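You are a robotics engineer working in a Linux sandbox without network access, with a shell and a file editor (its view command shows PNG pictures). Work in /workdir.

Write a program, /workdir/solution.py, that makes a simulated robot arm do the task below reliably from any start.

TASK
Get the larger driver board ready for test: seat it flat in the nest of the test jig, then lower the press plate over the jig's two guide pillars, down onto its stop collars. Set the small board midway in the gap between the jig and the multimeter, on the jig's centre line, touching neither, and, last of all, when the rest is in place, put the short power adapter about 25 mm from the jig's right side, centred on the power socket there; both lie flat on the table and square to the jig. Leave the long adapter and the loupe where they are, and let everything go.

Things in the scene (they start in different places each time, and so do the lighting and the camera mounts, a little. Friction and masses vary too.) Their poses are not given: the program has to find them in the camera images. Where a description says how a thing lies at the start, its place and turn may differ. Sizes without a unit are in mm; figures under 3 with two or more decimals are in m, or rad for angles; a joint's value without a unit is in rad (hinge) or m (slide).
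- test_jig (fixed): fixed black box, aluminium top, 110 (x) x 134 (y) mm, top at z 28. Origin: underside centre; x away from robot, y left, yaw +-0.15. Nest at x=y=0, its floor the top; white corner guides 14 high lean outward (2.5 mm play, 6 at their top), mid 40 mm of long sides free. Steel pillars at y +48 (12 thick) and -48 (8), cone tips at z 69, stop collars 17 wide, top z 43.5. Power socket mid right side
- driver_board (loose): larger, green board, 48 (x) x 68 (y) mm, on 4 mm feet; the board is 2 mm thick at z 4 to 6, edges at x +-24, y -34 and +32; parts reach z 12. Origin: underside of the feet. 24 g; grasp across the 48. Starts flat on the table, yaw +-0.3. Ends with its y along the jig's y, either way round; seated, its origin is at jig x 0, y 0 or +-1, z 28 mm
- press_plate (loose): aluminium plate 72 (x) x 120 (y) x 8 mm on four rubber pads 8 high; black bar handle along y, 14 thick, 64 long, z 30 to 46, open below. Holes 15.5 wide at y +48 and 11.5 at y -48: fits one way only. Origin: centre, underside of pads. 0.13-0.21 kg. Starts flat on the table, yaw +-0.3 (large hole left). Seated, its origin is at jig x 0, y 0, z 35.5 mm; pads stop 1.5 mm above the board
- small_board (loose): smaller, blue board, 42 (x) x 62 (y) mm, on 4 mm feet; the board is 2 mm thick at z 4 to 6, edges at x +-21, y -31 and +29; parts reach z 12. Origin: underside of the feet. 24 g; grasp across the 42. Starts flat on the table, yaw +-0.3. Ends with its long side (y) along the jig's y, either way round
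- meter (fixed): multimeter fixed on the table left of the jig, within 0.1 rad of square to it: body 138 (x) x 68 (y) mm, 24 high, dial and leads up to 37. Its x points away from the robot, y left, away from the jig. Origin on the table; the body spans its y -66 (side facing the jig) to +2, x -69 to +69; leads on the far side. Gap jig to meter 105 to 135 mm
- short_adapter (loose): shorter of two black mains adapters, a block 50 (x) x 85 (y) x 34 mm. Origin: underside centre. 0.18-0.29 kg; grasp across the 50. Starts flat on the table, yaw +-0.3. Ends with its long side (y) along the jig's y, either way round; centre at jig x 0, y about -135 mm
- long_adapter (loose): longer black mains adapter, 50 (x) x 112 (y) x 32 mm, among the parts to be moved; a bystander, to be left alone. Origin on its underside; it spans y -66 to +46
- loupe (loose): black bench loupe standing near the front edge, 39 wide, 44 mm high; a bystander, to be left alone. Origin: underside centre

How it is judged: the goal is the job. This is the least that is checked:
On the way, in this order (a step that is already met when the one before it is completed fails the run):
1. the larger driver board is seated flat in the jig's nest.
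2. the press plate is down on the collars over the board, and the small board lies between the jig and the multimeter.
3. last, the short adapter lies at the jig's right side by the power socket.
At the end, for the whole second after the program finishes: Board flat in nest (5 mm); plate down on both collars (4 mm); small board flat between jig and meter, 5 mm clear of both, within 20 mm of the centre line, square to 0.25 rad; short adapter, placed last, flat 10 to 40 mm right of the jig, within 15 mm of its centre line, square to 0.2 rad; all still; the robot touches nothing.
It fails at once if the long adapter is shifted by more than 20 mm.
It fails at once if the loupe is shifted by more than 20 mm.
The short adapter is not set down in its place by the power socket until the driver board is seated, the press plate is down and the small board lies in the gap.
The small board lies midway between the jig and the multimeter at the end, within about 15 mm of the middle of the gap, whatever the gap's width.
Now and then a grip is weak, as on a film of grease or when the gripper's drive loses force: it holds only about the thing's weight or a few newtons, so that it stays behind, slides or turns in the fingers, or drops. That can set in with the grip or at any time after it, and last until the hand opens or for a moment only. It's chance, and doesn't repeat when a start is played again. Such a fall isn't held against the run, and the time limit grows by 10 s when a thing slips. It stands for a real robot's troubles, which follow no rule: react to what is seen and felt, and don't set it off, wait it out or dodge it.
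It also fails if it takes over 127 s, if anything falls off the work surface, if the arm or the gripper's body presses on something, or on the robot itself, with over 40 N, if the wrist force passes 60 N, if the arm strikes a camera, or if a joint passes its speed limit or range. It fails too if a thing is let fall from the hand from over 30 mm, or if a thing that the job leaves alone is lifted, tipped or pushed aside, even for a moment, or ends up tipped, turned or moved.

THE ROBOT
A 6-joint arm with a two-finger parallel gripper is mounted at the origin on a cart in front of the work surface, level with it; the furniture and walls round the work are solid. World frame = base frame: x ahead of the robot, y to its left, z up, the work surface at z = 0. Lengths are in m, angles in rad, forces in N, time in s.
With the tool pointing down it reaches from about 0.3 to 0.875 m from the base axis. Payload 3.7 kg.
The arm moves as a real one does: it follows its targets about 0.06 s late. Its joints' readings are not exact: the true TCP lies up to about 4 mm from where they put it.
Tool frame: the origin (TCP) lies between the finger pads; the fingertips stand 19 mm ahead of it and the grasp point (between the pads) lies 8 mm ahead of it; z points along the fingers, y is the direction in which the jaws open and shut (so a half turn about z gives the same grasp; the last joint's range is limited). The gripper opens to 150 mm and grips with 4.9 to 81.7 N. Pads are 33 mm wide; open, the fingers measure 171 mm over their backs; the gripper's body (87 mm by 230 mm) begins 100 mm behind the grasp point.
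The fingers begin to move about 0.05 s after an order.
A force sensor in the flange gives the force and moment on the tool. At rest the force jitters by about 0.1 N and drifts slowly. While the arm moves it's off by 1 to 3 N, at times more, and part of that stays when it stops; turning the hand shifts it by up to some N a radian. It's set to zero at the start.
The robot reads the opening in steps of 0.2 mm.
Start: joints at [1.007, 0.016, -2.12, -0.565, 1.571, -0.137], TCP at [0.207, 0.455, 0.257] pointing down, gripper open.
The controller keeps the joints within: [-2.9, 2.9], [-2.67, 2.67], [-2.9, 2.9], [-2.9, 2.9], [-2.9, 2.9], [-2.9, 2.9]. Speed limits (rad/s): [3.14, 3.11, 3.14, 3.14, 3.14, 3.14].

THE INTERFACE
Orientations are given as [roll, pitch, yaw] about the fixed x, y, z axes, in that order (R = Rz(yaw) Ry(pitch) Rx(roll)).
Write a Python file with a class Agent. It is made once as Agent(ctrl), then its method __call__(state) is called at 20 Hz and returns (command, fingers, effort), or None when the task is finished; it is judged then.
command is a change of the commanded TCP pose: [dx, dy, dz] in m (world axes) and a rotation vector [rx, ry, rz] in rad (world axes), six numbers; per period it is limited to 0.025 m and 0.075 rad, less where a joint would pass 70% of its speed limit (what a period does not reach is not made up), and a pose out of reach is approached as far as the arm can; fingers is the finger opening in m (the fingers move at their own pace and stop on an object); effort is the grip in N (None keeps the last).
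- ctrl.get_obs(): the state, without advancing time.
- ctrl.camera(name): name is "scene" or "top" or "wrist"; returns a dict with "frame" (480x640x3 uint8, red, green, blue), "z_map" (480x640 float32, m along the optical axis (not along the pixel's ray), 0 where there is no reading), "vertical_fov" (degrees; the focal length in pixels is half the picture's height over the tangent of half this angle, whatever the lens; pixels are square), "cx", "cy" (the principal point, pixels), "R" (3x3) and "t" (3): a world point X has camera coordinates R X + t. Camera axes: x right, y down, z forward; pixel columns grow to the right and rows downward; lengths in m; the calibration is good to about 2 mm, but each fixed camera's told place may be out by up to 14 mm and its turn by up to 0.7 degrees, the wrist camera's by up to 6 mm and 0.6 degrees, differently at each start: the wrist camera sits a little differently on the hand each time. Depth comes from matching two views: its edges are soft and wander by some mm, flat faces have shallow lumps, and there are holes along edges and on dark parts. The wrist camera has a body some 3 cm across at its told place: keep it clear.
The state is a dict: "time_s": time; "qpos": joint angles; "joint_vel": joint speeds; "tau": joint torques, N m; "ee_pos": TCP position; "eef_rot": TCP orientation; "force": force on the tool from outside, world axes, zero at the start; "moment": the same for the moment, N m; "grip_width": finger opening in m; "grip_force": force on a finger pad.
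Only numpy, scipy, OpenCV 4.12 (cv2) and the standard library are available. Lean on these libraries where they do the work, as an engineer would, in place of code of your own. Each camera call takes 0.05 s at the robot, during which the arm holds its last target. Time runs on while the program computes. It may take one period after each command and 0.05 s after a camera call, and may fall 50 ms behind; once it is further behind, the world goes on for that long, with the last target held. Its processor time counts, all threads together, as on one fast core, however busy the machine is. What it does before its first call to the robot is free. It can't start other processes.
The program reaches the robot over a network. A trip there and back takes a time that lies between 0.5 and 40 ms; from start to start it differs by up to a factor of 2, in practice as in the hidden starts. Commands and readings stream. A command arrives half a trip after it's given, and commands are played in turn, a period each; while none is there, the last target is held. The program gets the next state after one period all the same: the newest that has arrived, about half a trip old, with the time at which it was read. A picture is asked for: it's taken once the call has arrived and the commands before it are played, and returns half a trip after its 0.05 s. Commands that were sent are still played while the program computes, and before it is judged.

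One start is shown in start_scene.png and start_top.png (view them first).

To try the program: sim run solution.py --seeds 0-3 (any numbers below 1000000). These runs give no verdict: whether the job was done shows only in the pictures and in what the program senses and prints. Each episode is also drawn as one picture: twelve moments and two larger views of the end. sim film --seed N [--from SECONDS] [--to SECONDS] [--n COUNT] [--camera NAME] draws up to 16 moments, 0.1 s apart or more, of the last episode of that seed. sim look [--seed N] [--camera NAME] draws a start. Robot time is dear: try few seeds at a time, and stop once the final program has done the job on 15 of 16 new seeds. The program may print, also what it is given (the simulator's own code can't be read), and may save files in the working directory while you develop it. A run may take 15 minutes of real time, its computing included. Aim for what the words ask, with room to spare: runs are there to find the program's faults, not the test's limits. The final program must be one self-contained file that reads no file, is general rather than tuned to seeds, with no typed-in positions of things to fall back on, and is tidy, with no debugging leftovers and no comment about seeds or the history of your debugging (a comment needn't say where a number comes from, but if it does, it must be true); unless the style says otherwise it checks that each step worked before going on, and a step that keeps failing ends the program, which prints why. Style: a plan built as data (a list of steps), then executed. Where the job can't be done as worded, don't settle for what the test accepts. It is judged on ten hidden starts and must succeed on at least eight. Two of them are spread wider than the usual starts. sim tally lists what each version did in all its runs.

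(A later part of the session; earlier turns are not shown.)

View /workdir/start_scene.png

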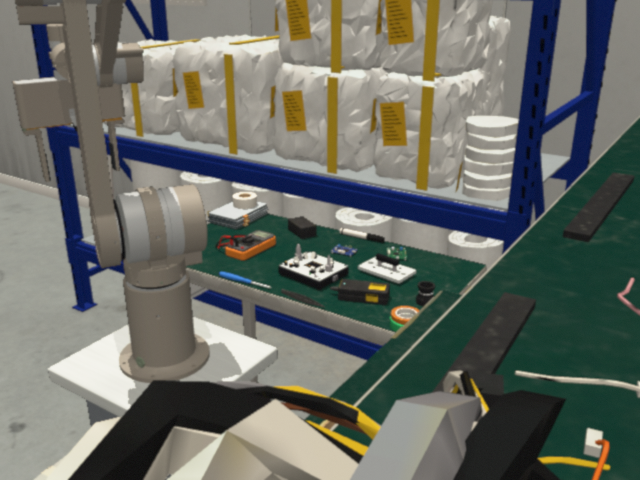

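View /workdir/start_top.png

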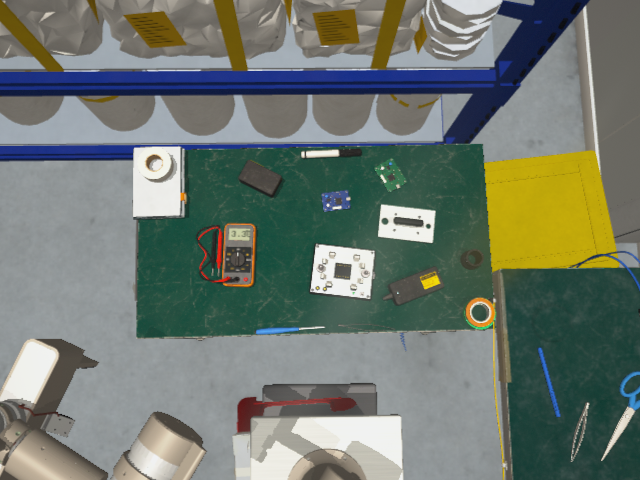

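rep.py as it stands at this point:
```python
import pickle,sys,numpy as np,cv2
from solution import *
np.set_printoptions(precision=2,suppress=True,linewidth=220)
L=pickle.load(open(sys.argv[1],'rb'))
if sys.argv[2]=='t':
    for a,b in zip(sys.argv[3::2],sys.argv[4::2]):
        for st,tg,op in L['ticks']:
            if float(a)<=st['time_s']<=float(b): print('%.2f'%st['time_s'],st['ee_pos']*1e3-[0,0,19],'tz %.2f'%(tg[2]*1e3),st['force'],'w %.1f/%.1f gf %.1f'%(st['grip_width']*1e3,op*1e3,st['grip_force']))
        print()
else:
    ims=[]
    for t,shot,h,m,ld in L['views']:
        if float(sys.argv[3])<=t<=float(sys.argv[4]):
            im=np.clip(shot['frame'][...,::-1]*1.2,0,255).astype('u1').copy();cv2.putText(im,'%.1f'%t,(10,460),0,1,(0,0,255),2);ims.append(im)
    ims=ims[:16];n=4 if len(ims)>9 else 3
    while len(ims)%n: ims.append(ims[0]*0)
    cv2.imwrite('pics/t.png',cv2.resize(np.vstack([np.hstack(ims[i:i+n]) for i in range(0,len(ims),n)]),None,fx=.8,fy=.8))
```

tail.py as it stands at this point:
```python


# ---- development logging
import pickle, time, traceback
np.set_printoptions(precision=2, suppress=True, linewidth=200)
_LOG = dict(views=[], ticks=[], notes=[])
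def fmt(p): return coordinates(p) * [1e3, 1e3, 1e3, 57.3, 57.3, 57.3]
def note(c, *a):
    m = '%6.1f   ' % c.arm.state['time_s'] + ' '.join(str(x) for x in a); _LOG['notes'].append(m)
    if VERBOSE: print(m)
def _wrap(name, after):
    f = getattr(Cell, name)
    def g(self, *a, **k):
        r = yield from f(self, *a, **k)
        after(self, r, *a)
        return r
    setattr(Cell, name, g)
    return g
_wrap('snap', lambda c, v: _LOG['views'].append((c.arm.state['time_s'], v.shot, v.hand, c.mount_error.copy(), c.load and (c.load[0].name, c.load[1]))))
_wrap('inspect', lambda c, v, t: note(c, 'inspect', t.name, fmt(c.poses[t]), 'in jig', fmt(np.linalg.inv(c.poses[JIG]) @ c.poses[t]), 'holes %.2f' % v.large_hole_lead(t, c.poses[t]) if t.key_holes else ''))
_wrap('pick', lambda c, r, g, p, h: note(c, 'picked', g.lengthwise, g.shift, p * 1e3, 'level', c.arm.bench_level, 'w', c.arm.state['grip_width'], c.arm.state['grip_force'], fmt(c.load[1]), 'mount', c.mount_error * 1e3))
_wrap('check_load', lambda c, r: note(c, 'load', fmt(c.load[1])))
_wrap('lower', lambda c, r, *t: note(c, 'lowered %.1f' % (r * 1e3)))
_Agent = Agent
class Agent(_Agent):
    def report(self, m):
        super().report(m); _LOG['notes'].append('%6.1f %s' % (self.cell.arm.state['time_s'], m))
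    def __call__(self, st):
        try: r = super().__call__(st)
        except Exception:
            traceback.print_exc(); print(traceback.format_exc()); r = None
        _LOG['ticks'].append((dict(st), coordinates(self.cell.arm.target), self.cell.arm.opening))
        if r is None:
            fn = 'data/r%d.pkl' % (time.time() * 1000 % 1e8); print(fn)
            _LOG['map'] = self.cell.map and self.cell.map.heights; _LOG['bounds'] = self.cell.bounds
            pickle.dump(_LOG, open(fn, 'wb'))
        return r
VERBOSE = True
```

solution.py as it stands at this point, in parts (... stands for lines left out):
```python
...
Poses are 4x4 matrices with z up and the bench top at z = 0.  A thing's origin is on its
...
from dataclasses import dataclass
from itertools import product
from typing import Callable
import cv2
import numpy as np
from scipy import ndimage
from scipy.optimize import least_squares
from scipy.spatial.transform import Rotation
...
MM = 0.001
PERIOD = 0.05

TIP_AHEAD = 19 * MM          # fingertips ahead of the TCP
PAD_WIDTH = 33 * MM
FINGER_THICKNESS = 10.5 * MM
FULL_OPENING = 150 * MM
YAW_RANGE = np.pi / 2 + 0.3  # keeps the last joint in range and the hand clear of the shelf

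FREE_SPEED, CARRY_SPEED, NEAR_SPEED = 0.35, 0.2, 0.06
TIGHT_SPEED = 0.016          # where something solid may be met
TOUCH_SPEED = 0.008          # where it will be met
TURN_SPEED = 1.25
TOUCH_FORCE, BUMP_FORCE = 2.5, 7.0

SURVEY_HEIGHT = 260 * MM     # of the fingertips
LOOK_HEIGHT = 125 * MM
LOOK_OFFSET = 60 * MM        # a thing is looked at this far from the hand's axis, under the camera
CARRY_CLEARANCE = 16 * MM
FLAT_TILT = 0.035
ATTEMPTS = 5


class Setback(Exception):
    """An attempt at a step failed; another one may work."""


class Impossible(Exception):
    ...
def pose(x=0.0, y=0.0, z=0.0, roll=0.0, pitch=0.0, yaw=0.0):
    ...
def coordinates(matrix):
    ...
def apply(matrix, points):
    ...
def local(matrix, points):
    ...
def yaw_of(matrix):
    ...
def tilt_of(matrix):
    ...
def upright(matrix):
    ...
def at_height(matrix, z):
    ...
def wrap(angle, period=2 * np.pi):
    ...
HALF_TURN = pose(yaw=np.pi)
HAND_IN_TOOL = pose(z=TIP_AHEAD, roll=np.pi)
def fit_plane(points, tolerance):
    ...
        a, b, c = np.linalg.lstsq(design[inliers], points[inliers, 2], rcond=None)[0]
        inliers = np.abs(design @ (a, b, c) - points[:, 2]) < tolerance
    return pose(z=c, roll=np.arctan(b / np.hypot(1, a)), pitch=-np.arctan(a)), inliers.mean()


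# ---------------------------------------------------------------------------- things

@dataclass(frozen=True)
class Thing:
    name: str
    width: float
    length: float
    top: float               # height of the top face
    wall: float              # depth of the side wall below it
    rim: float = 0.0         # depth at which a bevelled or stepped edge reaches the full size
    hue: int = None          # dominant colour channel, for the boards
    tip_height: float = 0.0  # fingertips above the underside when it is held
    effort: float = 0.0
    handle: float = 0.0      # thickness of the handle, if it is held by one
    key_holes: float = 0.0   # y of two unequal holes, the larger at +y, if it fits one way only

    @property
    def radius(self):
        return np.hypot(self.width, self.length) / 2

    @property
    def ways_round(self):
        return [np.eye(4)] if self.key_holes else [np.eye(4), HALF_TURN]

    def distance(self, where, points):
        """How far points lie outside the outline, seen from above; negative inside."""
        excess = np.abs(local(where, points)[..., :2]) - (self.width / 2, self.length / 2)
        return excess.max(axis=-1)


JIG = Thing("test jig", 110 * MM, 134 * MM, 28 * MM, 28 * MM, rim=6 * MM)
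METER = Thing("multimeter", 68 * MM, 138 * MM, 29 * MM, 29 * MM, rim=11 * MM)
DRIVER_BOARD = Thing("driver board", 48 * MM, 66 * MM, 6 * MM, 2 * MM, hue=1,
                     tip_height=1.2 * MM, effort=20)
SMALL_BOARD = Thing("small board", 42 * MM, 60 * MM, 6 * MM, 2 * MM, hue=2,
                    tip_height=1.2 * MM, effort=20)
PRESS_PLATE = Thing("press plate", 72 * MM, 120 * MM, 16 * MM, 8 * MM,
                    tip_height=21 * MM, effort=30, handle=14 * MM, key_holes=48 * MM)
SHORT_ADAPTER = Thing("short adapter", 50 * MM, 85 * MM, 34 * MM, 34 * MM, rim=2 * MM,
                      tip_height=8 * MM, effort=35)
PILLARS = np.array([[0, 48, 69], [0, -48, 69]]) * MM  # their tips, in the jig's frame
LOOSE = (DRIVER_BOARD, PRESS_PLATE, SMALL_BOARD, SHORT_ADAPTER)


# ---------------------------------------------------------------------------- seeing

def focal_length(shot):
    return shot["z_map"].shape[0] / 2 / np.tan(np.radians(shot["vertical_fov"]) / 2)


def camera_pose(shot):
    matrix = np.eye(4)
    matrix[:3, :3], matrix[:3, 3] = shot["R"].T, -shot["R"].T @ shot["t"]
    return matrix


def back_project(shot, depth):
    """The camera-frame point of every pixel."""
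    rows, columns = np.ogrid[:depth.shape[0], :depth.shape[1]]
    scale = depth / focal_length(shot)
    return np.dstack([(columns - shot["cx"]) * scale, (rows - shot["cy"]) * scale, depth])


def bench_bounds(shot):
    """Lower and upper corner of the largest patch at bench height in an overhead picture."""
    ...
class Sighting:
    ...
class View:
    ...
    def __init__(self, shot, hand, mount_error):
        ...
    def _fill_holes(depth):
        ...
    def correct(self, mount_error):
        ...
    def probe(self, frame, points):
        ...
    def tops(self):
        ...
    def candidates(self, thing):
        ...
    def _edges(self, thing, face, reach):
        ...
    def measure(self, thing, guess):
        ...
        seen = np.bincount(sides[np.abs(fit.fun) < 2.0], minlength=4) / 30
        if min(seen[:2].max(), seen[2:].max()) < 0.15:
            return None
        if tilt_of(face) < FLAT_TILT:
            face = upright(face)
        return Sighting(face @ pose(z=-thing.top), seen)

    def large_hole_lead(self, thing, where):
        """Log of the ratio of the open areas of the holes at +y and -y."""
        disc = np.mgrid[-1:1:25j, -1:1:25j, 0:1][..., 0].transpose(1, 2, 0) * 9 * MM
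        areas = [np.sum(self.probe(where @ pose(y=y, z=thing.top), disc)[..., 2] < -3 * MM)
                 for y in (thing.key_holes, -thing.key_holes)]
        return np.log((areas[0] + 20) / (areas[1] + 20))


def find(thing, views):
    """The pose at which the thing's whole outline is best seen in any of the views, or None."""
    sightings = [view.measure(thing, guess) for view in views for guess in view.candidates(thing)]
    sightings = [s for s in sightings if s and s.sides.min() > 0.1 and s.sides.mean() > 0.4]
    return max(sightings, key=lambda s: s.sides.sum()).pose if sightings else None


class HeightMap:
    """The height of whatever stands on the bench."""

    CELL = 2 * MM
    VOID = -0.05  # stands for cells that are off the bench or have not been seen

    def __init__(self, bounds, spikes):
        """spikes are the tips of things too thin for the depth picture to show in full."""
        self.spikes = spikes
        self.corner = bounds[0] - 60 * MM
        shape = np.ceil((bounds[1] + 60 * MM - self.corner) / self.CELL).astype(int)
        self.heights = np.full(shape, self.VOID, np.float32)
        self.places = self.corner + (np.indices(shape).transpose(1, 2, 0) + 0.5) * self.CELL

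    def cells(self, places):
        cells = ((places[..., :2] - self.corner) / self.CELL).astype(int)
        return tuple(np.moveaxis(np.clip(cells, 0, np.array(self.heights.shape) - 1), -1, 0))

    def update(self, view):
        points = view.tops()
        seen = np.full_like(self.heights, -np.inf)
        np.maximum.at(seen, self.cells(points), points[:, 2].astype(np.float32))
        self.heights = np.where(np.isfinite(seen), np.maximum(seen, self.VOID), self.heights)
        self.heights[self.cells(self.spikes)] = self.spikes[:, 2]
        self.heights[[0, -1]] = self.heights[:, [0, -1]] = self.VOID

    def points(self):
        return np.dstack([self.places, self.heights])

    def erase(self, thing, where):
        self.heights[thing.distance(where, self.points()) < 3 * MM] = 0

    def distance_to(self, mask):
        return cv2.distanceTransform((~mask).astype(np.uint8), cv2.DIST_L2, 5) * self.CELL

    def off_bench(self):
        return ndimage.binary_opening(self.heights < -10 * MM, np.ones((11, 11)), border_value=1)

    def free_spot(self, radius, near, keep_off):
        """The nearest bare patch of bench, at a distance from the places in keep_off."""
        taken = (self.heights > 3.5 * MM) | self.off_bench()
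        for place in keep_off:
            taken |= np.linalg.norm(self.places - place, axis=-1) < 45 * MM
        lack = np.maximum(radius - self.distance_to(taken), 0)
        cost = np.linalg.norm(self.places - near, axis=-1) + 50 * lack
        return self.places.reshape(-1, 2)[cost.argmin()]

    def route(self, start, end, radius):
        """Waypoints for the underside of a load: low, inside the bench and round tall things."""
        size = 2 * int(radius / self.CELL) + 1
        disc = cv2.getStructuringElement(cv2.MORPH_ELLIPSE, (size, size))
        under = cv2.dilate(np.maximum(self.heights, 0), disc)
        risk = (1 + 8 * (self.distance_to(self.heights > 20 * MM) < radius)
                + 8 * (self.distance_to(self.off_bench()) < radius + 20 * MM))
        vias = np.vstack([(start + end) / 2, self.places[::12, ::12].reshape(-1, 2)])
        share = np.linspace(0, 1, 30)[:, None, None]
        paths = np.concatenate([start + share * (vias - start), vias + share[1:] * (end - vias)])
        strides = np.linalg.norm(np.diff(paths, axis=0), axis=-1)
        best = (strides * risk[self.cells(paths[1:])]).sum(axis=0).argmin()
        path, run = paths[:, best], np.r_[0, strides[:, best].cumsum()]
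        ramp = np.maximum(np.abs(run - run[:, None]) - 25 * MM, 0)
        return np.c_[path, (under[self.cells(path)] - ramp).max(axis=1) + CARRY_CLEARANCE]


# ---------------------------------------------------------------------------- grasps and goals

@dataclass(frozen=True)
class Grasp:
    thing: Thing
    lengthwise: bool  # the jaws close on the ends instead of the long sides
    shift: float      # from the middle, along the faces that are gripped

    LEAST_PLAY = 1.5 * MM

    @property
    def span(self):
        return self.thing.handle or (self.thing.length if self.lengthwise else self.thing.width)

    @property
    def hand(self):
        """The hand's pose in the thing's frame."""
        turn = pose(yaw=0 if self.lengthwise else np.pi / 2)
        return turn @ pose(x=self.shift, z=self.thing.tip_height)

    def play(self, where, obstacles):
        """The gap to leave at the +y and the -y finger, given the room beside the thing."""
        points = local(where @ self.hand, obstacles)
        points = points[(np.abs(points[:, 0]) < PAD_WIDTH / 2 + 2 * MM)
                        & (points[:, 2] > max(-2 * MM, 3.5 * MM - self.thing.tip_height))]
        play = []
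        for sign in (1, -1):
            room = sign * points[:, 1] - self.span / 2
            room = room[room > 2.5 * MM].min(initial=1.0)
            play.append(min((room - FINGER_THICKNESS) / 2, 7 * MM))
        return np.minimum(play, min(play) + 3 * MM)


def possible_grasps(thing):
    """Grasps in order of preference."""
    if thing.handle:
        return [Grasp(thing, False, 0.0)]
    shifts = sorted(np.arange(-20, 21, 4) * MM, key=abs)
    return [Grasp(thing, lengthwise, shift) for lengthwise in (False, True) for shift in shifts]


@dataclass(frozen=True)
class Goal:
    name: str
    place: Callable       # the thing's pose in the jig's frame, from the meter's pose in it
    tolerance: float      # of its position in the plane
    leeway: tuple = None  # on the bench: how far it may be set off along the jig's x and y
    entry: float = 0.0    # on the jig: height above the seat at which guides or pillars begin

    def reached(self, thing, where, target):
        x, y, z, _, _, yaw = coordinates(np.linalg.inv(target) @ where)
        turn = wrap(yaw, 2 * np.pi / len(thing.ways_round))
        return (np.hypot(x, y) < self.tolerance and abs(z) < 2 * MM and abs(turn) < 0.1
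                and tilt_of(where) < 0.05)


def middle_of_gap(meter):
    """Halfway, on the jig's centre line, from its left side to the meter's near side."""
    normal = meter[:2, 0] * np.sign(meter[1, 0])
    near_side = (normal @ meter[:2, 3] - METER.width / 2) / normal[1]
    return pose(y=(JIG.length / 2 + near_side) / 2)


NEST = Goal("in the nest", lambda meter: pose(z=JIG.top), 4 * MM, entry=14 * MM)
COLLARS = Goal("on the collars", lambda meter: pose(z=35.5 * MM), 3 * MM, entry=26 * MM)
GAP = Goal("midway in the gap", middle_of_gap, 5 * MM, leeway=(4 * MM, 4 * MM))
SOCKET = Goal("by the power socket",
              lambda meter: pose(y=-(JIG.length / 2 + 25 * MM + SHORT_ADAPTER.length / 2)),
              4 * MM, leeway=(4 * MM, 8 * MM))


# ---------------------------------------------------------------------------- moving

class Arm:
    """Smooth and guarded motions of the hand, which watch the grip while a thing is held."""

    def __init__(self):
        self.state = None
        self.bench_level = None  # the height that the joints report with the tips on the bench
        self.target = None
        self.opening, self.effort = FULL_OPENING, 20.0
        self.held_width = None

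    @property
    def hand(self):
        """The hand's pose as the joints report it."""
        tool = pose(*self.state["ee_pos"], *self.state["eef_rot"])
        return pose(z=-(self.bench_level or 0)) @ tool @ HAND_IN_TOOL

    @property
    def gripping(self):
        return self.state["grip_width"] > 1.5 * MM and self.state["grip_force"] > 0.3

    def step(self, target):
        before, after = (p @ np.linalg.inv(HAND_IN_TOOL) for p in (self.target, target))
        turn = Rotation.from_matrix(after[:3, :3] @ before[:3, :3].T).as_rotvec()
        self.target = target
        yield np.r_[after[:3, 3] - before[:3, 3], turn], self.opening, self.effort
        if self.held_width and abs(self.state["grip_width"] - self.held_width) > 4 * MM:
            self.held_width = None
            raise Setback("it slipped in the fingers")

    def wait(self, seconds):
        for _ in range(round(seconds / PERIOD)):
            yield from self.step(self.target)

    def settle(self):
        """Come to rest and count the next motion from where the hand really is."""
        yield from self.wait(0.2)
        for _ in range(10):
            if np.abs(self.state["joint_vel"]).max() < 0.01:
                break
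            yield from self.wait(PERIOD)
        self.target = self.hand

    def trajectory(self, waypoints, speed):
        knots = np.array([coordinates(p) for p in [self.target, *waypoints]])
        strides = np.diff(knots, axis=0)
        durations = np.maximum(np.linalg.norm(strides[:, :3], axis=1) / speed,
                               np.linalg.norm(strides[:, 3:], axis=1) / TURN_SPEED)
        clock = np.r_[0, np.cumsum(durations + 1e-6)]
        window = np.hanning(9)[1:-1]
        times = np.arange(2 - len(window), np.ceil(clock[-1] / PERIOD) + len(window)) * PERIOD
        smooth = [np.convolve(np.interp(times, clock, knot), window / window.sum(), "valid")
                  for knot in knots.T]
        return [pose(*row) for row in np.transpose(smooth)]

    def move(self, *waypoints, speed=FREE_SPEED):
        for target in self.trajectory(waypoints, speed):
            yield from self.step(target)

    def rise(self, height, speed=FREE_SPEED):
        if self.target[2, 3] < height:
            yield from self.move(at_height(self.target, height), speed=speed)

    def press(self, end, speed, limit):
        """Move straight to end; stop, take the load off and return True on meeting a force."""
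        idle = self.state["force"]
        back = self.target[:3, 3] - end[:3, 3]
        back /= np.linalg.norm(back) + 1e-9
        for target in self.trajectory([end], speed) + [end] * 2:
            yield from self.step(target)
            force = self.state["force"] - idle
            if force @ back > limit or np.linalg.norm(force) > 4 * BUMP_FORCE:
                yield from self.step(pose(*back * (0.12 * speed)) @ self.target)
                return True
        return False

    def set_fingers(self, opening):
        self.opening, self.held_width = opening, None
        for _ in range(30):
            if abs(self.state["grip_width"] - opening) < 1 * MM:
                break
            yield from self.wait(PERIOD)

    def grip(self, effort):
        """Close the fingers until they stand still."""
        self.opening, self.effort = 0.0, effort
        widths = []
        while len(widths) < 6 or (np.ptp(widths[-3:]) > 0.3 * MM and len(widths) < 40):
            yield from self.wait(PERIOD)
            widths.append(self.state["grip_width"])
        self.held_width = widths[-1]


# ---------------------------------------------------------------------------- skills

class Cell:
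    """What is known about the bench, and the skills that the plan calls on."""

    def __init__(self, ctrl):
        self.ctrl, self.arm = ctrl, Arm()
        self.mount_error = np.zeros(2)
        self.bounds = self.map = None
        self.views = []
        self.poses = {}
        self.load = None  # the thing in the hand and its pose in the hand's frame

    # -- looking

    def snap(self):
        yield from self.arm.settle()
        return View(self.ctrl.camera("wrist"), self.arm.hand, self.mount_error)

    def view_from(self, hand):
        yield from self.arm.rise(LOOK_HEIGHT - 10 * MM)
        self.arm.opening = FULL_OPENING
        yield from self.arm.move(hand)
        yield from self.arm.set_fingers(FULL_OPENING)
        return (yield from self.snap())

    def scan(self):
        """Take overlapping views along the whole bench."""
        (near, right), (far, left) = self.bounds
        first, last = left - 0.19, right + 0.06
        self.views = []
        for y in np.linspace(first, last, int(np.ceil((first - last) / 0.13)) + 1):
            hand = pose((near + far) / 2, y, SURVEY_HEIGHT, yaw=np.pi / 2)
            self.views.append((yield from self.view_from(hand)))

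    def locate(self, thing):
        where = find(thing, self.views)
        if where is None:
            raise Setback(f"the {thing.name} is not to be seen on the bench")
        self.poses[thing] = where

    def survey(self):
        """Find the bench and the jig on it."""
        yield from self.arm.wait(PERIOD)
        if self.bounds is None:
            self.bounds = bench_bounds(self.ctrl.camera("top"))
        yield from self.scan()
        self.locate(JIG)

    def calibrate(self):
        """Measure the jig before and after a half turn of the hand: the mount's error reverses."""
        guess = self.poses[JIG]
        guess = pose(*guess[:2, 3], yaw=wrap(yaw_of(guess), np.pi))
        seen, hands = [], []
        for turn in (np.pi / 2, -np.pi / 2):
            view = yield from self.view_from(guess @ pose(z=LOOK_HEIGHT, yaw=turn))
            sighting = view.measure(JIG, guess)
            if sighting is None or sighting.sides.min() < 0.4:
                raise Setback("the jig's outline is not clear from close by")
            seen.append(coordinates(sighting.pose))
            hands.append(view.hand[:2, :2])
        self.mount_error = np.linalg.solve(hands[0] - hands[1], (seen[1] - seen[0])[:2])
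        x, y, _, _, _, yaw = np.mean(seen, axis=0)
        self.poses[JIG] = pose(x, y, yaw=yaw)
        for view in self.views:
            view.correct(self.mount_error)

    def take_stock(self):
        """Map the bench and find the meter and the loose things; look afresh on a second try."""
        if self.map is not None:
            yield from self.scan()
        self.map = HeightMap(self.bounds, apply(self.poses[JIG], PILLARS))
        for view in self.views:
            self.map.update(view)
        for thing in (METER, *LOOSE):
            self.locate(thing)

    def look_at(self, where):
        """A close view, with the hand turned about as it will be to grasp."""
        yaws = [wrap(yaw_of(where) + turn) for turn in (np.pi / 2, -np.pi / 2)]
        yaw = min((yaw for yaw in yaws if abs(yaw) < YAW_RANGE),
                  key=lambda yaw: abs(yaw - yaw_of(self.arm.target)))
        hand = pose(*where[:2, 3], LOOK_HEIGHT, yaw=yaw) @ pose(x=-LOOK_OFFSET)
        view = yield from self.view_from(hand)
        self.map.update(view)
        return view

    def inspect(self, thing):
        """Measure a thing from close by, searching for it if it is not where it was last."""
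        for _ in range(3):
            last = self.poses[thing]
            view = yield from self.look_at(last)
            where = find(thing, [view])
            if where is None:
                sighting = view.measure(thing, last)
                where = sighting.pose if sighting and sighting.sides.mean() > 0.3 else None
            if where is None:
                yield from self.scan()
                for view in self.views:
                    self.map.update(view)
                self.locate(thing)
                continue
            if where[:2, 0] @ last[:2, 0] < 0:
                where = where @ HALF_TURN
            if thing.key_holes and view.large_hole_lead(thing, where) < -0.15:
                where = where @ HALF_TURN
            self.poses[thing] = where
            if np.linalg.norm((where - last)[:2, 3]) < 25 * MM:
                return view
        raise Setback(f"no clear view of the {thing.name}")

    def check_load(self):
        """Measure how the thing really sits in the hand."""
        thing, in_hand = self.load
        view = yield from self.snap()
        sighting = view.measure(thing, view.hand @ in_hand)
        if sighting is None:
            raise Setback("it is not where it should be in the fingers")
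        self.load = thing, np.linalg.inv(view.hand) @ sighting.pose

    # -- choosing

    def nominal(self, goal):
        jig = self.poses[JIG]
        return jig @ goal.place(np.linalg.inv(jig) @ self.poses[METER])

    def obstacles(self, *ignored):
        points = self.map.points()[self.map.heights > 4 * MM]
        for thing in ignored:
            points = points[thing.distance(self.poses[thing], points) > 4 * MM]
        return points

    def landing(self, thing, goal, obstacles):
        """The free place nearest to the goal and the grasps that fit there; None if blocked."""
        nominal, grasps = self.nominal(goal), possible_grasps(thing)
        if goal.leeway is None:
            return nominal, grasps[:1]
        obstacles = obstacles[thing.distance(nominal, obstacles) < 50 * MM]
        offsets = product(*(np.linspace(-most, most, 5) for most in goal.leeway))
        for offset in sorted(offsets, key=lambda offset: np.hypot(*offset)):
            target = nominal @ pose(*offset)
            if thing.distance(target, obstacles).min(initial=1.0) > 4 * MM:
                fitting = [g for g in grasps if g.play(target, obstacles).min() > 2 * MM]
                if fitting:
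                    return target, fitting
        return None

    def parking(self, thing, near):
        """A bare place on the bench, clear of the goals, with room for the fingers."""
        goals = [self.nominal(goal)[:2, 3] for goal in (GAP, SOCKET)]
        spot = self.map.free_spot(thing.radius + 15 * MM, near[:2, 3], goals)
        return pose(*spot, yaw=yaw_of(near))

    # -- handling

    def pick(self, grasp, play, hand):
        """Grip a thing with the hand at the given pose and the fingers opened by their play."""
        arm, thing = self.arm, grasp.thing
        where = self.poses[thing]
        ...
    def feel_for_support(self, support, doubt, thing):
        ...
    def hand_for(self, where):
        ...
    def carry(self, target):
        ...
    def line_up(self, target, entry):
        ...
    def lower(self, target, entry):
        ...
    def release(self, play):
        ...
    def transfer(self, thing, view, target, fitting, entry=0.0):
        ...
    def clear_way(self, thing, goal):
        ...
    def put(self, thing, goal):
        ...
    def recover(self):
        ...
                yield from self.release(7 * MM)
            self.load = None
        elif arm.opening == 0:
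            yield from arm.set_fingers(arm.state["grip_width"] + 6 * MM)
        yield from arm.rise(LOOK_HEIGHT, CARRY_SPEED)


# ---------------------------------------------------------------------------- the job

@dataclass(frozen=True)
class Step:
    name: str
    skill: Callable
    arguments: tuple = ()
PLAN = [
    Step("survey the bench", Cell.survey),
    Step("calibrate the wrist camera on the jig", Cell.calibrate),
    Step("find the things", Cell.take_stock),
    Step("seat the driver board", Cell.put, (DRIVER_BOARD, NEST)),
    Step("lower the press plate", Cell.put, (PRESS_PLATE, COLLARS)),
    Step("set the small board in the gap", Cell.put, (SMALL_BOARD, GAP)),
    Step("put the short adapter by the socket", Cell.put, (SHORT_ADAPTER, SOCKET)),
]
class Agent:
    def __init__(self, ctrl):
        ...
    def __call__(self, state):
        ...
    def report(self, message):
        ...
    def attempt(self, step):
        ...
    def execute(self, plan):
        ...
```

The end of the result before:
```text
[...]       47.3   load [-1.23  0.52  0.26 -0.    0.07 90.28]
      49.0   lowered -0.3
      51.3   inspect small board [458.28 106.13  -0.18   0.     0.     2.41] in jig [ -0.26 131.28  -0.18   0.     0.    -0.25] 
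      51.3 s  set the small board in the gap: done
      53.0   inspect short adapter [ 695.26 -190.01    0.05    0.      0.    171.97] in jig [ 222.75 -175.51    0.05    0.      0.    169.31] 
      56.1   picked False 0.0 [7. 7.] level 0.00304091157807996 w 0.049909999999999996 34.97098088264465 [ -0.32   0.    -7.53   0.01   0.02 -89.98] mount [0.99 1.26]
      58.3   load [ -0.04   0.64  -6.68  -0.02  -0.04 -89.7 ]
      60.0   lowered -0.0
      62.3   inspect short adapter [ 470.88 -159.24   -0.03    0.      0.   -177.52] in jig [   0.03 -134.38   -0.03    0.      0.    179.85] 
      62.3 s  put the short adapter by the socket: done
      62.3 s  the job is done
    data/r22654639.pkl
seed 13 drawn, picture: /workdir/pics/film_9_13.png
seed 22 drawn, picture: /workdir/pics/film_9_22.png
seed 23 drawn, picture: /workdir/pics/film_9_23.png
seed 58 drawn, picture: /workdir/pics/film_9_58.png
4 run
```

```bash
cd /workdir; python3 rep.py data/r22698540.pkl t 40.4 41.8 54.3 55; python3 rep.py data/r22698540.pkl v 80 120
```

View /workdir/pics/t.png

```text
40.43 [483.72   6.96  58.31] tz 56.60 [-12.2   -5.48   0.43] w 28.0/28.0 gf 0.0
40.48 [483.77   6.95  58.36] tz 56.60 [-12.39  -5.4    0.75] w 28.0/28.0 gf 0.0
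40.53 [483.76   6.96  58.34] tz 56.60 [-12.57  -5.3    0.53] w 28.0/0.0 gf 0.0
40.58 [483.79   6.95  58.36] tz 56.60 [-12.14  -5.38   0.24] w 28.0/0.0 gf 0.0
40.63 [483.78   6.96  58.35] tz 56.60 [-12.23  -5.37   0.28] w 24.1/0.0 gf 0.0
40.68 [483.77   6.96  58.35] tz 56.60 [-12.34  -5.23   0.71] w 17.1/0.0 gf 0.0
40.73 [483.79   6.95  58.37] tz 56.60 [-12.24  -5.36   0.64] w 13.9/0.0 gf 30.0
40.78 [483.79   6.95  58.37] tz 56.60 [-12.4   -5.34   0.53] w 13.9/0.0 gf 30.0
40.83 [483.79   6.95  58.38] tz 56.79 [-12.38  -5.43   0.61] w 13.9/0.0 gf 30.0
40.88 [483.8    6.95  58.38] tz 57.60 [-12.12  -5.29   0.82] w 13.9/0.0 gf 30.0
40.93 [483.79   6.97  58.42] tz 59.47 [-12.7   -5.22   0.07] w 13.9/0.0 gf 5.7
40.98 [483.41   7.    58.74] tz 62.60 [-12.47  -5.92  -0.43] w 13.9/0.0 gf 3.5
41.03 [482.62   7.09  59.8 ] tz 66.79 [-12.09  -6.34  -1.38] w 13.9/0.0 gf 3.3
41.08 [482.38   7.13  62.57] tz 71.60 [-11.89  -5.58  -2.63] w 14.1/0.0 gf 3.3
41.13 [482.65   7.09  66.97] tz 76.60 [-13.02  -4.58  -1.38] w 13.9/0.0 gf 3.3
41.18 [482.87   7.08  72.13] tz 81.60 [-12.96  -5.48  -0.41] w 13.9/0.0 gf 3.3
41.23 [483.12   7.05  77.64] tz 86.60 [-12.63  -5.4   -0.1 ] w 13.9/0.0 gf 3.3
41.28 [483.35   7.02  83.09] tz 91.60 [-12.88  -6.14  -0.05] w 11.3/0.0 gf 0.0
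41.33 [483.55   6.98  88.42] tz 91.60 [-13.04  -5.57   0.18] w 3.9/0.0 gf 0.0
41.38 [484.08   6.91  93.45] tz 91.60 [-12.76  -5.66   0.01] w 1.3/0.0 gf 0.0
41.43 [485.31   6.76  96.35] tz 91.60 [-12.97  -5.58   2.39] w 0.4/0.0 gf 0.0
41.48 [485.24   6.78  96.18] tz 91.60 [-12.99  -5.12   0.23] w 0.4/0.0 gf 0.0
41.53 [484.78   6.82  95.18] tz 91.60 [-12.64  -5.51   0.1 ] w 0.4/0.0 gf 0.0
41.58 [484.39   6.87  94.29] tz 91.60 [-12.89  -5.28   0.11] w 0.4/0.0 gf 0.0
41.63 [484.11   6.91  93.71] tz 91.97 [-12.66  -5.35  -0.56] w 0.4/0.0 gf 0.0
41.68 [483.94   6.94  93.45] tz 93.59 [-12.28  -5.31   0.29] w 0.4/0.0 gf 0.0
41.73 [483.44   6.99  93.16] tz 97.34 [-12.83  -5.19  -0.08] w 0.4/0.0 gf 0.0
41.78 [482.27   7.15  93.34] tz 103.34 [-12.69  -5.56  -1.02] w 0.4/0.0 gf 0.0

54.34 [484.76   7.48  73.04] tz 69.19 [-2.77 -0.51  1.73] w 13.9/0.0 gf 30.0
54.39 [484.65   7.35  72.21] tz 68.39 [-3.04 -1.08  0.8 ] w 13.9/0.0 gf 30.0
54.44 [484.65   7.28  71.44] tz 67.59 [-3.81 -1.86  2.92] w 13.9/0.0 gf 30.0
54.49 [484.67   7.26  70.68] tz 66.79 [-4.63 -2.22  3.97] w 13.9/0.0 gf 30.0
54.54 [484.69   7.23  69.93] tz 65.99 [-5.49 -2.38  5.2 ] w 13.9/0.0 gf 30.0
54.59 [484.69   7.21  69.18] tz 65.19 [-6.28 -3.03  5.64] w 13.9/0.0 gf 30.0
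54.64 [484.7    7.19  68.43] tz 67.11 [-6.57 -3.27  7.22] w 13.9/0.0 gf 30.0
54.69 [484.6    7.22  67.82] tz 67.22 [-4.64 -3.41  5.06] w 13.9/0.0 gf 30.0
54.74 [484.4    7.36  68.09] tz 67.71 [ 2.81 -0.78 -5.32] w 13.9/0.0 gf 30.0
54.79 [484.21   7.43  68.38] tz 68.83 [ 4.82 -0.99 -9.37] w 13.9/0.0 gf 30.0
54.84 [484.12   7.54  68.74] tz 70.71 [  5.47  -0.91 -10.24] w 13.9/0.0 gf 30.0
54.89 [484.07   7.6   69.57] tz 73.22 [ 5.8  -0.28 -9.23] w 13.9/0.0 gf 30.0
54.94 [484.07   7.58  71.21] tz 76.11 [ 5.07 -0.14 -7.94] w 13.9/0.0 gf 30.0
54.99 [484.15   7.67  73.71] tz 79.11 [-0.28  0.82 -1.48] w 13.9/0.0 gf 30.0
```

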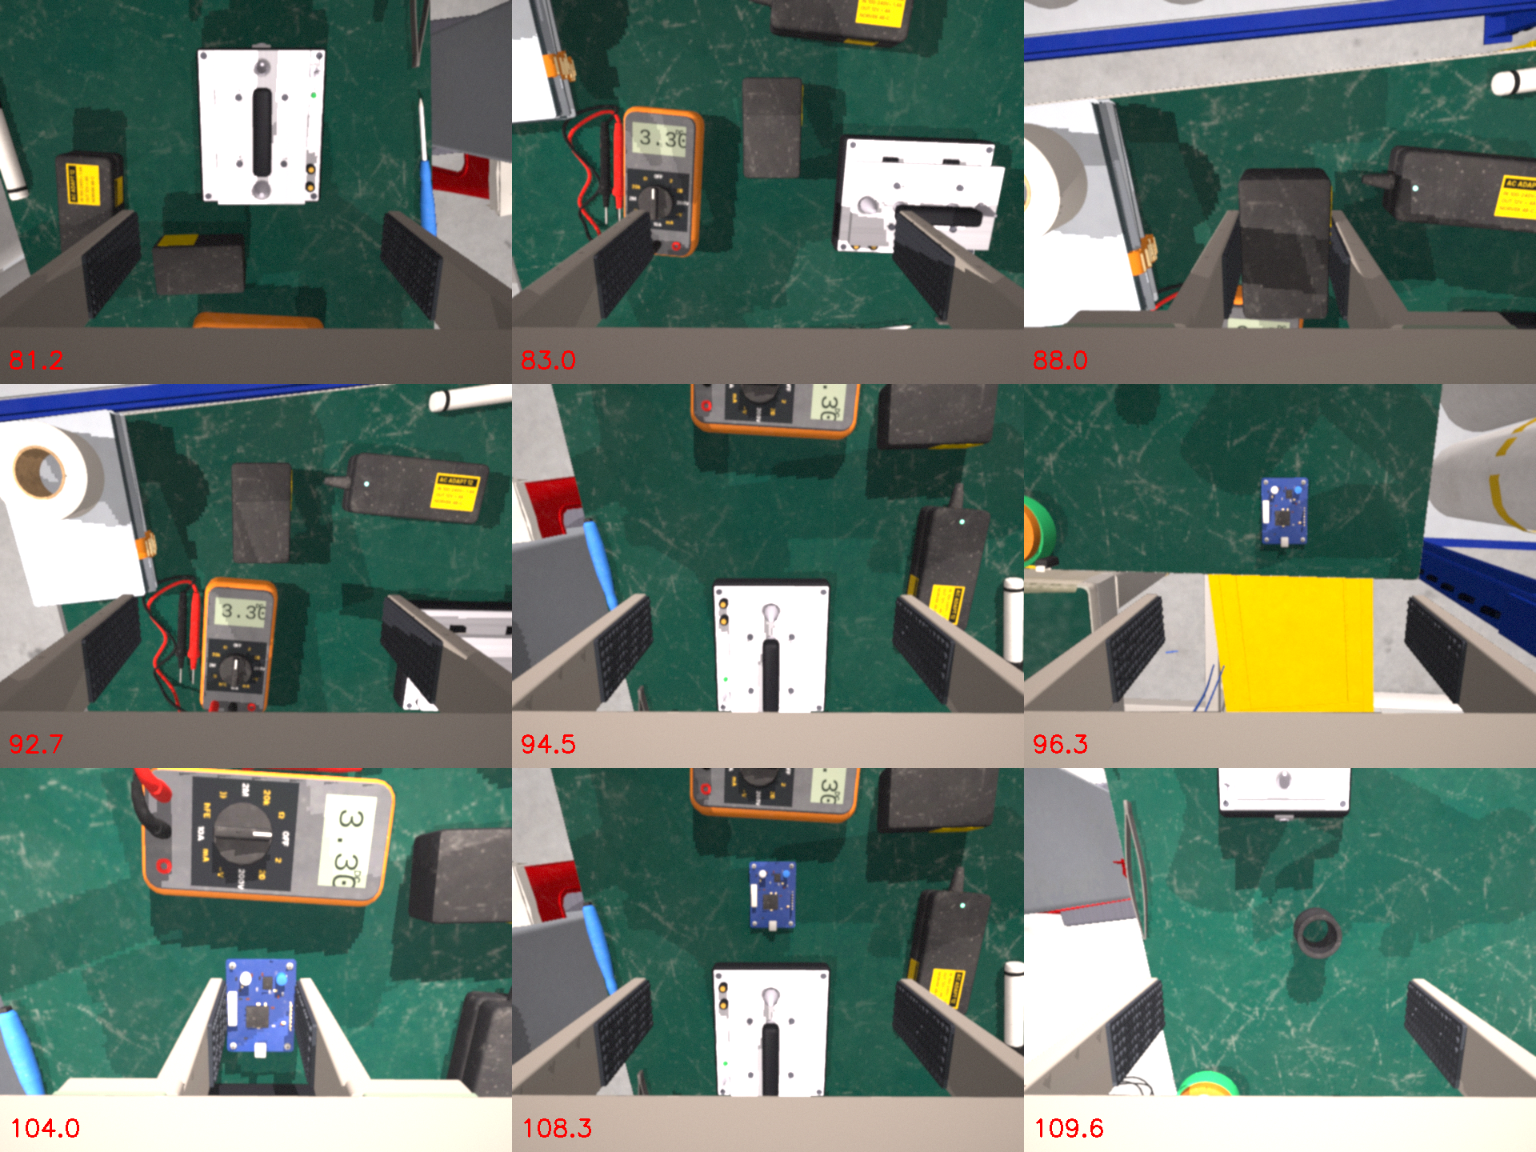

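```bash
cd /workdir; python3 - <<'E'
s=open('solution.py').read()
def rep(a,b):
    global s
    assert s.count(a)==1,(s.count(a),a)
    s=s.replace(a,b)
def block(a,b,new):
    global s
    i=s.index(a);j=s.index(b,i);s=s[:i]+new+s[j:]
rep('0.35, 0.2, 0.06','0.35, 0.2, 0.05')
rep('TOUCH_FORCE, BUMP_FORCE = 2.5, 7.0','TOUCH_FORCE, BUMP_FORCE = 3.5, 7.0')
rep('CARRY_CLEARANCE = 16 * MM','CARRY_CLEARANCE = 20 * MM')
rep('''of the shelf
''','''of the shelf
TILT_RANGE = 0.45            # keeps the gripper's body off the bench
''')
rep('effort=30, handle','effort=25, handle'); rep('effort=35','effort=28')
rep('''def wrap(''','''def limit_tilt(hand):
    """The pose, turned towards upright about its origin as far as the hand needs."""
    excess = tilt_of(hand) - TILT_RANGE
    if excess <= 0:
        return hand
    axis = np.cross(hand[:3, 2], (0, 0, 1))
    turn = Rotation.from_rotvec(axis / np.linalg.norm(axis) * excess)
    limited = hand.copy()
    limited[:3, :3] = turn.as_matrix() @ hand[:3, :3]
    return limited


def gap_between(first, second):
    """Horizontal distance between the origins of two poses."""
    return np.linalg.norm(first[:2, 3] - second[:2, 3])


def wrap(''')
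block('    def large_hole_lead','class HeightMap','''    def holes_reversed(self, thing, where):
        """Whether both key holes are seen to be open and the larger one is at -y."""
        patch = np.mgrid[-1:1:25j, -1:1:25j, 0:1][..., 0].transpose(1, 2, 0) * 9 * MM
        plus, minus = (np.mean(self.probe(where @ pose(y=y, z=thing.top), patch)[..., 2] < -3 * MM)
                       for y in (thing.key_holes, -thing.key_holes))
        return plus > 0.1 and minus > max(0.4, 1.2 * plus)


def find(thing, views, hints=()):
    """The pose at which the thing's outline is best seen in any of the views, or None."""
    sightings = [view.measure(thing, guess)
                 for view in views for guess in (*view.candidates(thing), *hints)]
    # A thing without a colour of its own is told from the others by all four of its sides.
    weakest = 0 if thing.hue is None else 1
    sightings = [s for s in sightings
                 if s and np.sort(s.sides)[weakest] > 0.1 and s.sides.mean() > 0.3]
    return max(sightings, key=lambda s: s.sides.sum()).pose if sightings else None


''')
rep('''        risk = (1 + 8 * (self.distance_to(self.heights > 20 * MM) < radius)
''','''        risk = (1 + 2 * (self.distance_to(self.heights > 4 * MM) < radius)
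                + 8 * (self.distance_to(self.heights > 20 * MM) < radius)
''')
block('@dataclass(frozen=True)\nclass Goal','def middle_of_gap','''@dataclass(frozen=True)
class Goal:
    name: str
    place: Callable         # the thing's pose in the jig's frame, from the meter's pose in it
    tolerance: float        # of its measured position, along the jig's x and y
    leeway: tuple = (0, 0)  # on the bench: how far it may be set off to avoid a neighbour
    entry: float = 0.0      # on the jig: height above the seat at which guides or pillars begin

    def reached(self, nominal, where):
        x, y, z, _, _, yaw = coordinates(np.linalg.inv(nominal) @ where)
        return (np.all(np.abs([x, y]) < np.add(self.leeway, self.tolerance)) and abs(z) < 2 * MM
                and abs(wrap(yaw, np.pi)) < 0.1 and tilt_of(where) < FLAT_TILT)


''')
rep('middle_of_gap, 5 * MM','middle_of_gap, 4 * MM')
rep('''              4 * MM, leeway=(4 * MM, 8 * MM))''','''              3 * MM, leeway=(4 * MM, 8 * MM))''')
rep('''        self.bench_level = None  # the''','''        self.bench_level = 0.0  # the''')
rep('pose(z=-(self.bench_level or 0))','pose(z=-self.bench_level)')
block('    @property\n    def gripping','    def step(','''    @property
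    def weak_grip(self):
        return self.state["grip_force"] < self.effort / 3

''')
rep('''        self.load = None  # the thing in the hand and its pose in the hand's frame
''','''        self.load = None  # the thing in the hand and its pose in the hand's frame
        self.level_doubt = 6 * MM  # of the fingertips' height, until they have felt the bench
''')
block('            where = find(thing, [view])','                yield from self.scan()','''            where = find(thing, [view], [last])
            if where is None:
''')
rep('view.large_hole_lead(thing, where) < -0.15','view.holes_reversed(thing, where)')
rep('np.linalg.norm((where - last)[:2, 3]) < 25 * MM','gap_between(where, last) < 25 * MM')
block('    def obstacles(','    def parking','''    def landing(self, thing, goal):
        """The free place nearest to the goal and the grasps that fit there; None if blocked."""
        nominal, grasps = self.nominal(goal), possible_grasps(thing)
        if goal.entry:
            return nominal, grasps[:1]
        obstacles = self.map.points()[self.map.heights > 4 * MM]
        obstacles = obstacles[(thing.distance(self.poses[thing], obstacles) > 4 * MM)
                              & (thing.distance(nominal, obstacles) < 50 * MM)]
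        offsets = product(*(np.linspace(-most, most, 5) for most in goal.leeway))
        for offset in sorted(offsets, key=lambda offset: np.hypot(*offset)):
            target = nominal @ pose(*offset)
            if thing.distance(target, obstacles).min(initial=1.0) > 4 * MM:
                fitting = [g for g in grasps if g.play(target, obstacles).min() > 2 * MM]
                if fitting:
                    return target, fitting
        return None

''')
block('    # -- handling','# ---------------------------------------------------------------------------- the job','''    def reachable_grasps(self, thing, view):
        """The grasps for which the fingers have room, in order of preference, with their play."""
        where, around = self.poses[thing], view.tops()
        around = around[thing.distance(where, around) < 40 * MM]
        plays = {grasp: grasp.play(where, around) for grasp in possible_grasps(thing)}
        return {grasp: play for grasp, play in plays.items() if play.min() > LEAST_PLAY}

    def least_turning(self, grasp, play, target):
        """Of the equivalent ways round: the hand's pose for the pick and the thing's target."""
        where, options = self.poses[grasp.thing], []
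        for flip, way in product((np.eye(4), HALF_TURN), grasp.thing.ways_round):
            hand = grasp.hand @ pose(y=(play[0] - play[1]) / 2) @ flip
            yaws = yaw_of(self.arm.target), yaw_of(where @ hand), yaw_of(target @ way @ hand)
            beyond = np.maximum(np.abs(yaws[1:]) - YAW_RANGE, 0).sum()
            options.append((np.abs(np.diff(yaws)).sum() + 100 * beyond, where @ hand, target @ way))
        _, hand, target = min(options, key=lambda option: option[0])
        return limit_tilt(hand), target

    # -- handling

    def pick(self, grasp, play, hand):
        """Grip a thing with the hand at the given pose and the fingers opened by their play."""
        arm, thing = self.arm, grasp.thing
        where = self.poses[thing]
        on_bench = where[2, 3] < 2 * MM and tilt_of(where) < FLAT_TILT
        arm.opening = grasp.span + play.sum()
        hover = hand @ pose(z=55 * MM - thing.tip_height)
        yield from arm.move(at_height(hover, max(arm.target[2, 3], hover[2, 3])))
        yield from arm.set_fingers(arm.opening)
        yield from arm.move(hover, speed=CARRY_SPEED)
        yield from arm.settle()
        thin = thing.tip_height < self.level_doubt
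        end = hand @ pose(z=self.level_doubt if thin else 0)
        speed = NEAR_SPEED if on_bench and play.min() > 4 * MM else TIGHT_SPEED
        if (yield from arm.press(end, speed, BUMP_FORCE)):
            if local(end, arm.hand[:3, 3])[2] > (2 * MM if thin else 12 * MM):
                raise Setback("the fingers met something on the way down")
        elif thin:
            yield from self.feel_for_support(hand, thing.tip_height, on_bench)
        yield from arm.grip(thing.effort)
        if abs(arm.held_width - grasp.span) > 4 * MM:
            raise Setback(f"the fingers closed to {arm.held_width / MM:.0f} mm")
        in_hand = np.linalg.inv(arm.hand) @ where
        in_hand[1, 3] = 0
        self.load = thing, in_hand
        if on_bench:
            self.map.erase(thing, where)

    def feel_for_support(self, hand, tip_height, on_bench):
        """Touch what a thin thing lies on with the fingertips and back off to gripping height."""
        arm = self.arm
        depth = 8 * MM if on_bench else 3 * MM
        if not (yield from arm.press(hand @ pose(z=-depth), TOUCH_SPEED, TOUCH_FORCE)):
            if on_bench:
                raise Setback("the fingertips did not find the bench")
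            return
        if on_bench:
            error = arm.hand[2, 3]
            arm.bench_level += error
            arm.target = pose(z=-error) @ arm.target
            self.level_doubt = 2.5 * MM
        yield from arm.step(arm.target @ pose(z=tip_height))

    def hand_for(self, where):
        """The hand's pose that brings the load to where."""
        return limit_tilt(where @ np.linalg.inv(self.load[1]))

    def carry(self, target, watchful=True):
        """Lift the load and bring it above the target; if watchful, give up on a weak grip."""
        arm, thing = self.arm, self.load[0]

        def follow(waypoints, speed):
            for hand in arm.trajectory(waypoints, speed):
                if watchful and arm.weak_grip and gap_between(hand, target) > 50 * MM:
                    raise Setback("the grip has gone weak")
                yield from arm.step(hand)

        start = arm.target @ self.load[1]
        path = self.map.route(start[:2, 3], target[:2, 3], thing.radius + 8 * MM)
        lift = path[0, 2] - start[2, 3] + thing.radius * np.sin(tilt_of(start))
        if lift > 0:
            yield from follow([pose(z=lift) @ arm.target], CARRY_SPEED / 2)
        if watchful:
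            yield from self.check_load()
        turn = yaw_of(self.hand_for(target)) - yaw_of(arm.target)
        run = np.r_[0, np.linalg.norm(np.diff(path[:, :2], axis=0), axis=1).cumsum()] + 1e-9
        yield from follow([self.hand_for(pose(*point, yaw=yaw_of(target) - turn * (1 - share)))
                           for point, share in zip(path, run / run[-1])], CARRY_SPEED)

    def line_up(self, target, entry):
        """Bring the load square above the target, by looking at it in the hand."""
        arm = self.arm
        for _ in range(3):
            yield from self.check_load()
            height = max((arm.hand @ self.load[1])[2, 3], target[2, 3] + entry + 10 * MM)
            hand = self.hand_for(at_height(target, height))
            if tilt_of(hand) > 0.8 * TILT_RANGE or abs(yaw_of(hand)) > YAW_RANGE + 0.3:
                raise Setback("it has turned too far in the fingers")
            error = coordinates(np.linalg.inv(arm.hand) @ hand)
            yield from arm.move(hand, speed=NEAR_SPEED)
            if np.linalg.norm(error[:3]) < 2.5 * MM and np.linalg.norm(error[3:]) < 0.04:
                return
        raise Setback("it keeps moving in the fingers")

    def lower(self, target, entry):
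        """Lower the load until it bears on something; returns its height above the target."""
        arm, seat = self.arm, self.hand_for(target)
        stages = [(entry + 3 * MM, NEAR_SPEED, BUMP_FORCE), (3 * MM, TIGHT_SPEED, BUMP_FORCE),
                  (-3 * MM, TOUCH_SPEED, TOUCH_FORCE)]
        for height, speed, limit in stages:
            end = pose(z=height) @ seat
            if arm.target[2, 3] > end[2, 3] + 0.5 * MM and (yield from arm.press(end, speed, limit)):
                break
        return arm.hand[2, 3] - seat[2, 3]

    def release(self):
        arm, (thing, in_hand) = self.arm, self.load
        self.poses[thing] = arm.hand @ in_hand
        self.load = None
        yield from arm.set_fingers(arm.state["grip_width"] + 6 * MM)
        yield from arm.move(arm.target @ pose(z=30 * MM), speed=CARRY_SPEED / 2)

    def transfer(self, thing, view, target, fitting, entry=0.0):
        """Move an inspected thing to the target; park it if no fitting grasp can be reached."""
        reachable = self.reachable_grasps(thing, view)
        if not reachable:
            raise Setback(f"there is no room for the fingers beside the {thing.name}")
        grasp = min(reachable, key=lambda grasp: grasp not in fitting)
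        if grasp not in fitting:
            target, entry = self.parking(thing, self.poses[thing]), 0.0
        hand, target = self.least_turning(grasp, reachable[grasp], target)
        yield from self.pick(grasp, reachable[grasp], hand)
        yield from self.carry(target)
        for _ in range(2):
            yield from self.line_up(target, entry)
            hover = self.arm.target
            short = yield from self.lower(target, entry)
            if short < 4 * MM:
                yield from self.release()
                return
            yield from self.arm.move(hover, speed=NEAR_SPEED)
        raise Setback(f"it meets something {short / MM:.0f} mm above its seat")

    def clear_way(self, thing, goal):
        """Park the short adapter if it lies at a blocked goal, and look whether that is free."""
        nominal, adapter = self.nominal(goal), SHORT_ADAPTER
        if thing != adapter and gap_between(self.poses[adapter], nominal) < 110 * MM:
            view = yield from self.inspect(adapter)
            spot = self.parking(adapter, self.poses[adapter])
            yield from self.transfer(adapter, view, spot, possible_grasps(adapter))
            yield from self.inspect(adapter)
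        yield from self.look_at(nominal)
        if self.landing(thing, goal) is None:
            raise Impossible(f"the {thing.name} does not fit {goal.name}: "
                             "something that must be left alone is in the way")

    def put(self, thing, goal):
        """Bring a thing to its goal, until it is seen to be there."""
        for moves_left in (3, 2, 1, 0):
            view = yield from self.inspect(thing)
            if goal.reached(self.nominal(goal), self.poses[thing]):
                return
            if not moves_left:
                raise Setback(f"it is not properly {goal.name}")
            landing = self.landing(thing, goal)
            if landing is None:
                yield from self.clear_way(thing, goal)
            else:
                yield from self.transfer(thing, view, *landing, goal.entry)

    def recover(self):
        """After a setback: set down whatever is still held, and end with the hand free."""
        arm = self.arm
        arm.held_width = None
        yield from arm.wait(0.3)
        if self.load:
            thing, in_hand = self.load
            origin, here = self.poses[thing], upright(arm.hand @ in_hand)
            self.poses[thing] = at_height(here, 0)
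            if arm.state["grip_width"] > 1.5 * MM:
                if gap_between(origin, here) < 8 * MM:
                    target = at_height(here, origin[2, 3])
                else:
                    target = self.parking(thing, here)
                    yield from self.carry(target, watchful=False)
                yield from self.lower(target, entry=30 * MM)
                yield from self.release()
            self.load = None
        elif arm.opening == 0:
            yield from arm.set_fingers(arm.state["grip_width"] + 6 * MM)
        yield from arm.rise(LOOK_HEIGHT, CARRY_SPEED)


''')
rep('''    LEAST_PLAY = 1.5 * MM

''','')
rep('FLAT_TILT = 0.035\n','LEAST_PLAY = 1.5 * MM        # beside each finger on the way down\nFLAT_TILT = 0.035\n')
i=s.index('@dataclass(frozen=True)\nclass Step')
s=s[:i]+'''@dataclass(frozen=True)
class Step:
    name: str
    skill: Callable
    arguments: tuple = ()
    back: int = 0  # earlier steps to confirm after a setback, as a fall may have undone them


PLAN = [
    Step("survey the bench", Cell.survey),
    Step("calibrate the wrist camera on the jig", Cell.calibrate),
    Step("find the things", Cell.take_stock),
    Step("seat the driver board", Cell.put, (DRIVER_BOARD, NEST)),
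    Step("lower the press plate", Cell.put, (PRESS_PLATE, COLLARS)),
    Step("set the small board in the gap", Cell.put, (SMALL_BOARD, GAP)),
    Step("put the short adapter by the socket", Cell.put, (SHORT_ADAPTER, SOCKET), back=1),
]


class Agent:
    def __init__(self, ctrl):
        self.cell = Cell(ctrl)
        self.commands = self.execute(PLAN)

    def __call__(self, state):
        arm = self.cell.arm
        arm.state = state
        if arm.target is None:
            arm.target = arm.hand
        return next(self.commands, None)

    def report(self, message):
        print(f"{self.cell.arm.state['time_s']:6.1f} s  {message}")

    def execute(self, plan):
        """Run the steps in turn, recovering and trying again after a setback."""
        index, failures = 0, [0] * len(plan)
        while index < len(plan):
            step = plan[index]
            try:
                yield from step.skill(self.cell, *step.arguments)
            except Impossible as reason:
                self.report(f"stopped, the job cannot be done as worded: {reason}")
                return
            except Setback as setback:
                self.report(f"{step.name}: {setback}")
                yield from self.cell.recover()
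                failures[index] += 1
                if failures[index] == ATTEMPTS:
                    self.report(f"stopped, '{step.name}' failed {ATTEMPTS} times: {setback}")
                    return
                index -= step.back
            else:
                self.report(f"{step.name}: done")
                index += 1
        self.report("the job is done")
'''
open('solution.py','w').write(s)
E
sed -i "s/, 'holes %.2f' % v.large_hole_lead(t, c.poses\[t\]) if t.key_holes else ''))/, getattr(v.measure(t, c.poses[t]), 'sides', None)))/" tail.py
cat > off4.py <<'E'
import pickle,glob,numpy as np
from solution import *
np.set_printoptions(precision=2,suppress=True,linewidth=200)
for fn in sorted(glob.glob('data/r*')):
    L=pickle.load(open(fn,'rb'))
    for t,shot,h,m,ld in L['views']:
        if ld or h[2,3]>.2: continue
        v=View(shot,h,m);w=find(PRESS_PLATE,[v])
        if w is None or gap_between(w,v.camera)>.04: continue
        patch = np.mgrid[-1:1:25j, -1:1:25j, 0:1][..., 0].transpose(1, 2, 0) * 9 * MM
        print(fn,round(t,1),'z %.1f'%(w[2,3]*1e3),[round(float(np.mean(v.probe(w@pose(y=y,z=.016),patch)[...,2]<-.003)),2) for y in (.048,-.048)])
E
python3 off4.py
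```

```text
data/r22517597.pkl 27.4 z 0.1 [0.37, 0.62]
data/r22517597.pkl 38.6 z 35.5 [0.05, 0.16]
data/r22646128.pkl 26.3 z -0.0 [0.31, 0.59]
data/r22646128.pkl 38.0 z 35.4 [0.1, 0.14]
data/r22654639.pkl 27.4 z 0.0 [0.63, 0.35]
data/r22654639.pkl 39.5 z 35.5 [0.13, 0.09]
data/r22656224.pkl 38.7 z 0.1 [0.56, 0.34]
data/r22656224.pkl 51.7 z 35.6 [0.08, 0.14]
data/r22698540.pkl 25.0 z 0.1 [0.35, 0.6]
data/r22698540.pkl 36.4 z 35.6 [0.11, 0.08]
data/r22698540.pkl 43.3 z 35.5 [0.11, 0.1]
data/r22698540.pkl 67.8 z 0.1 [0.55, 0.33]
data/r22698540.pkl 81.2 z 35.6 [0.11, 0.09]
```

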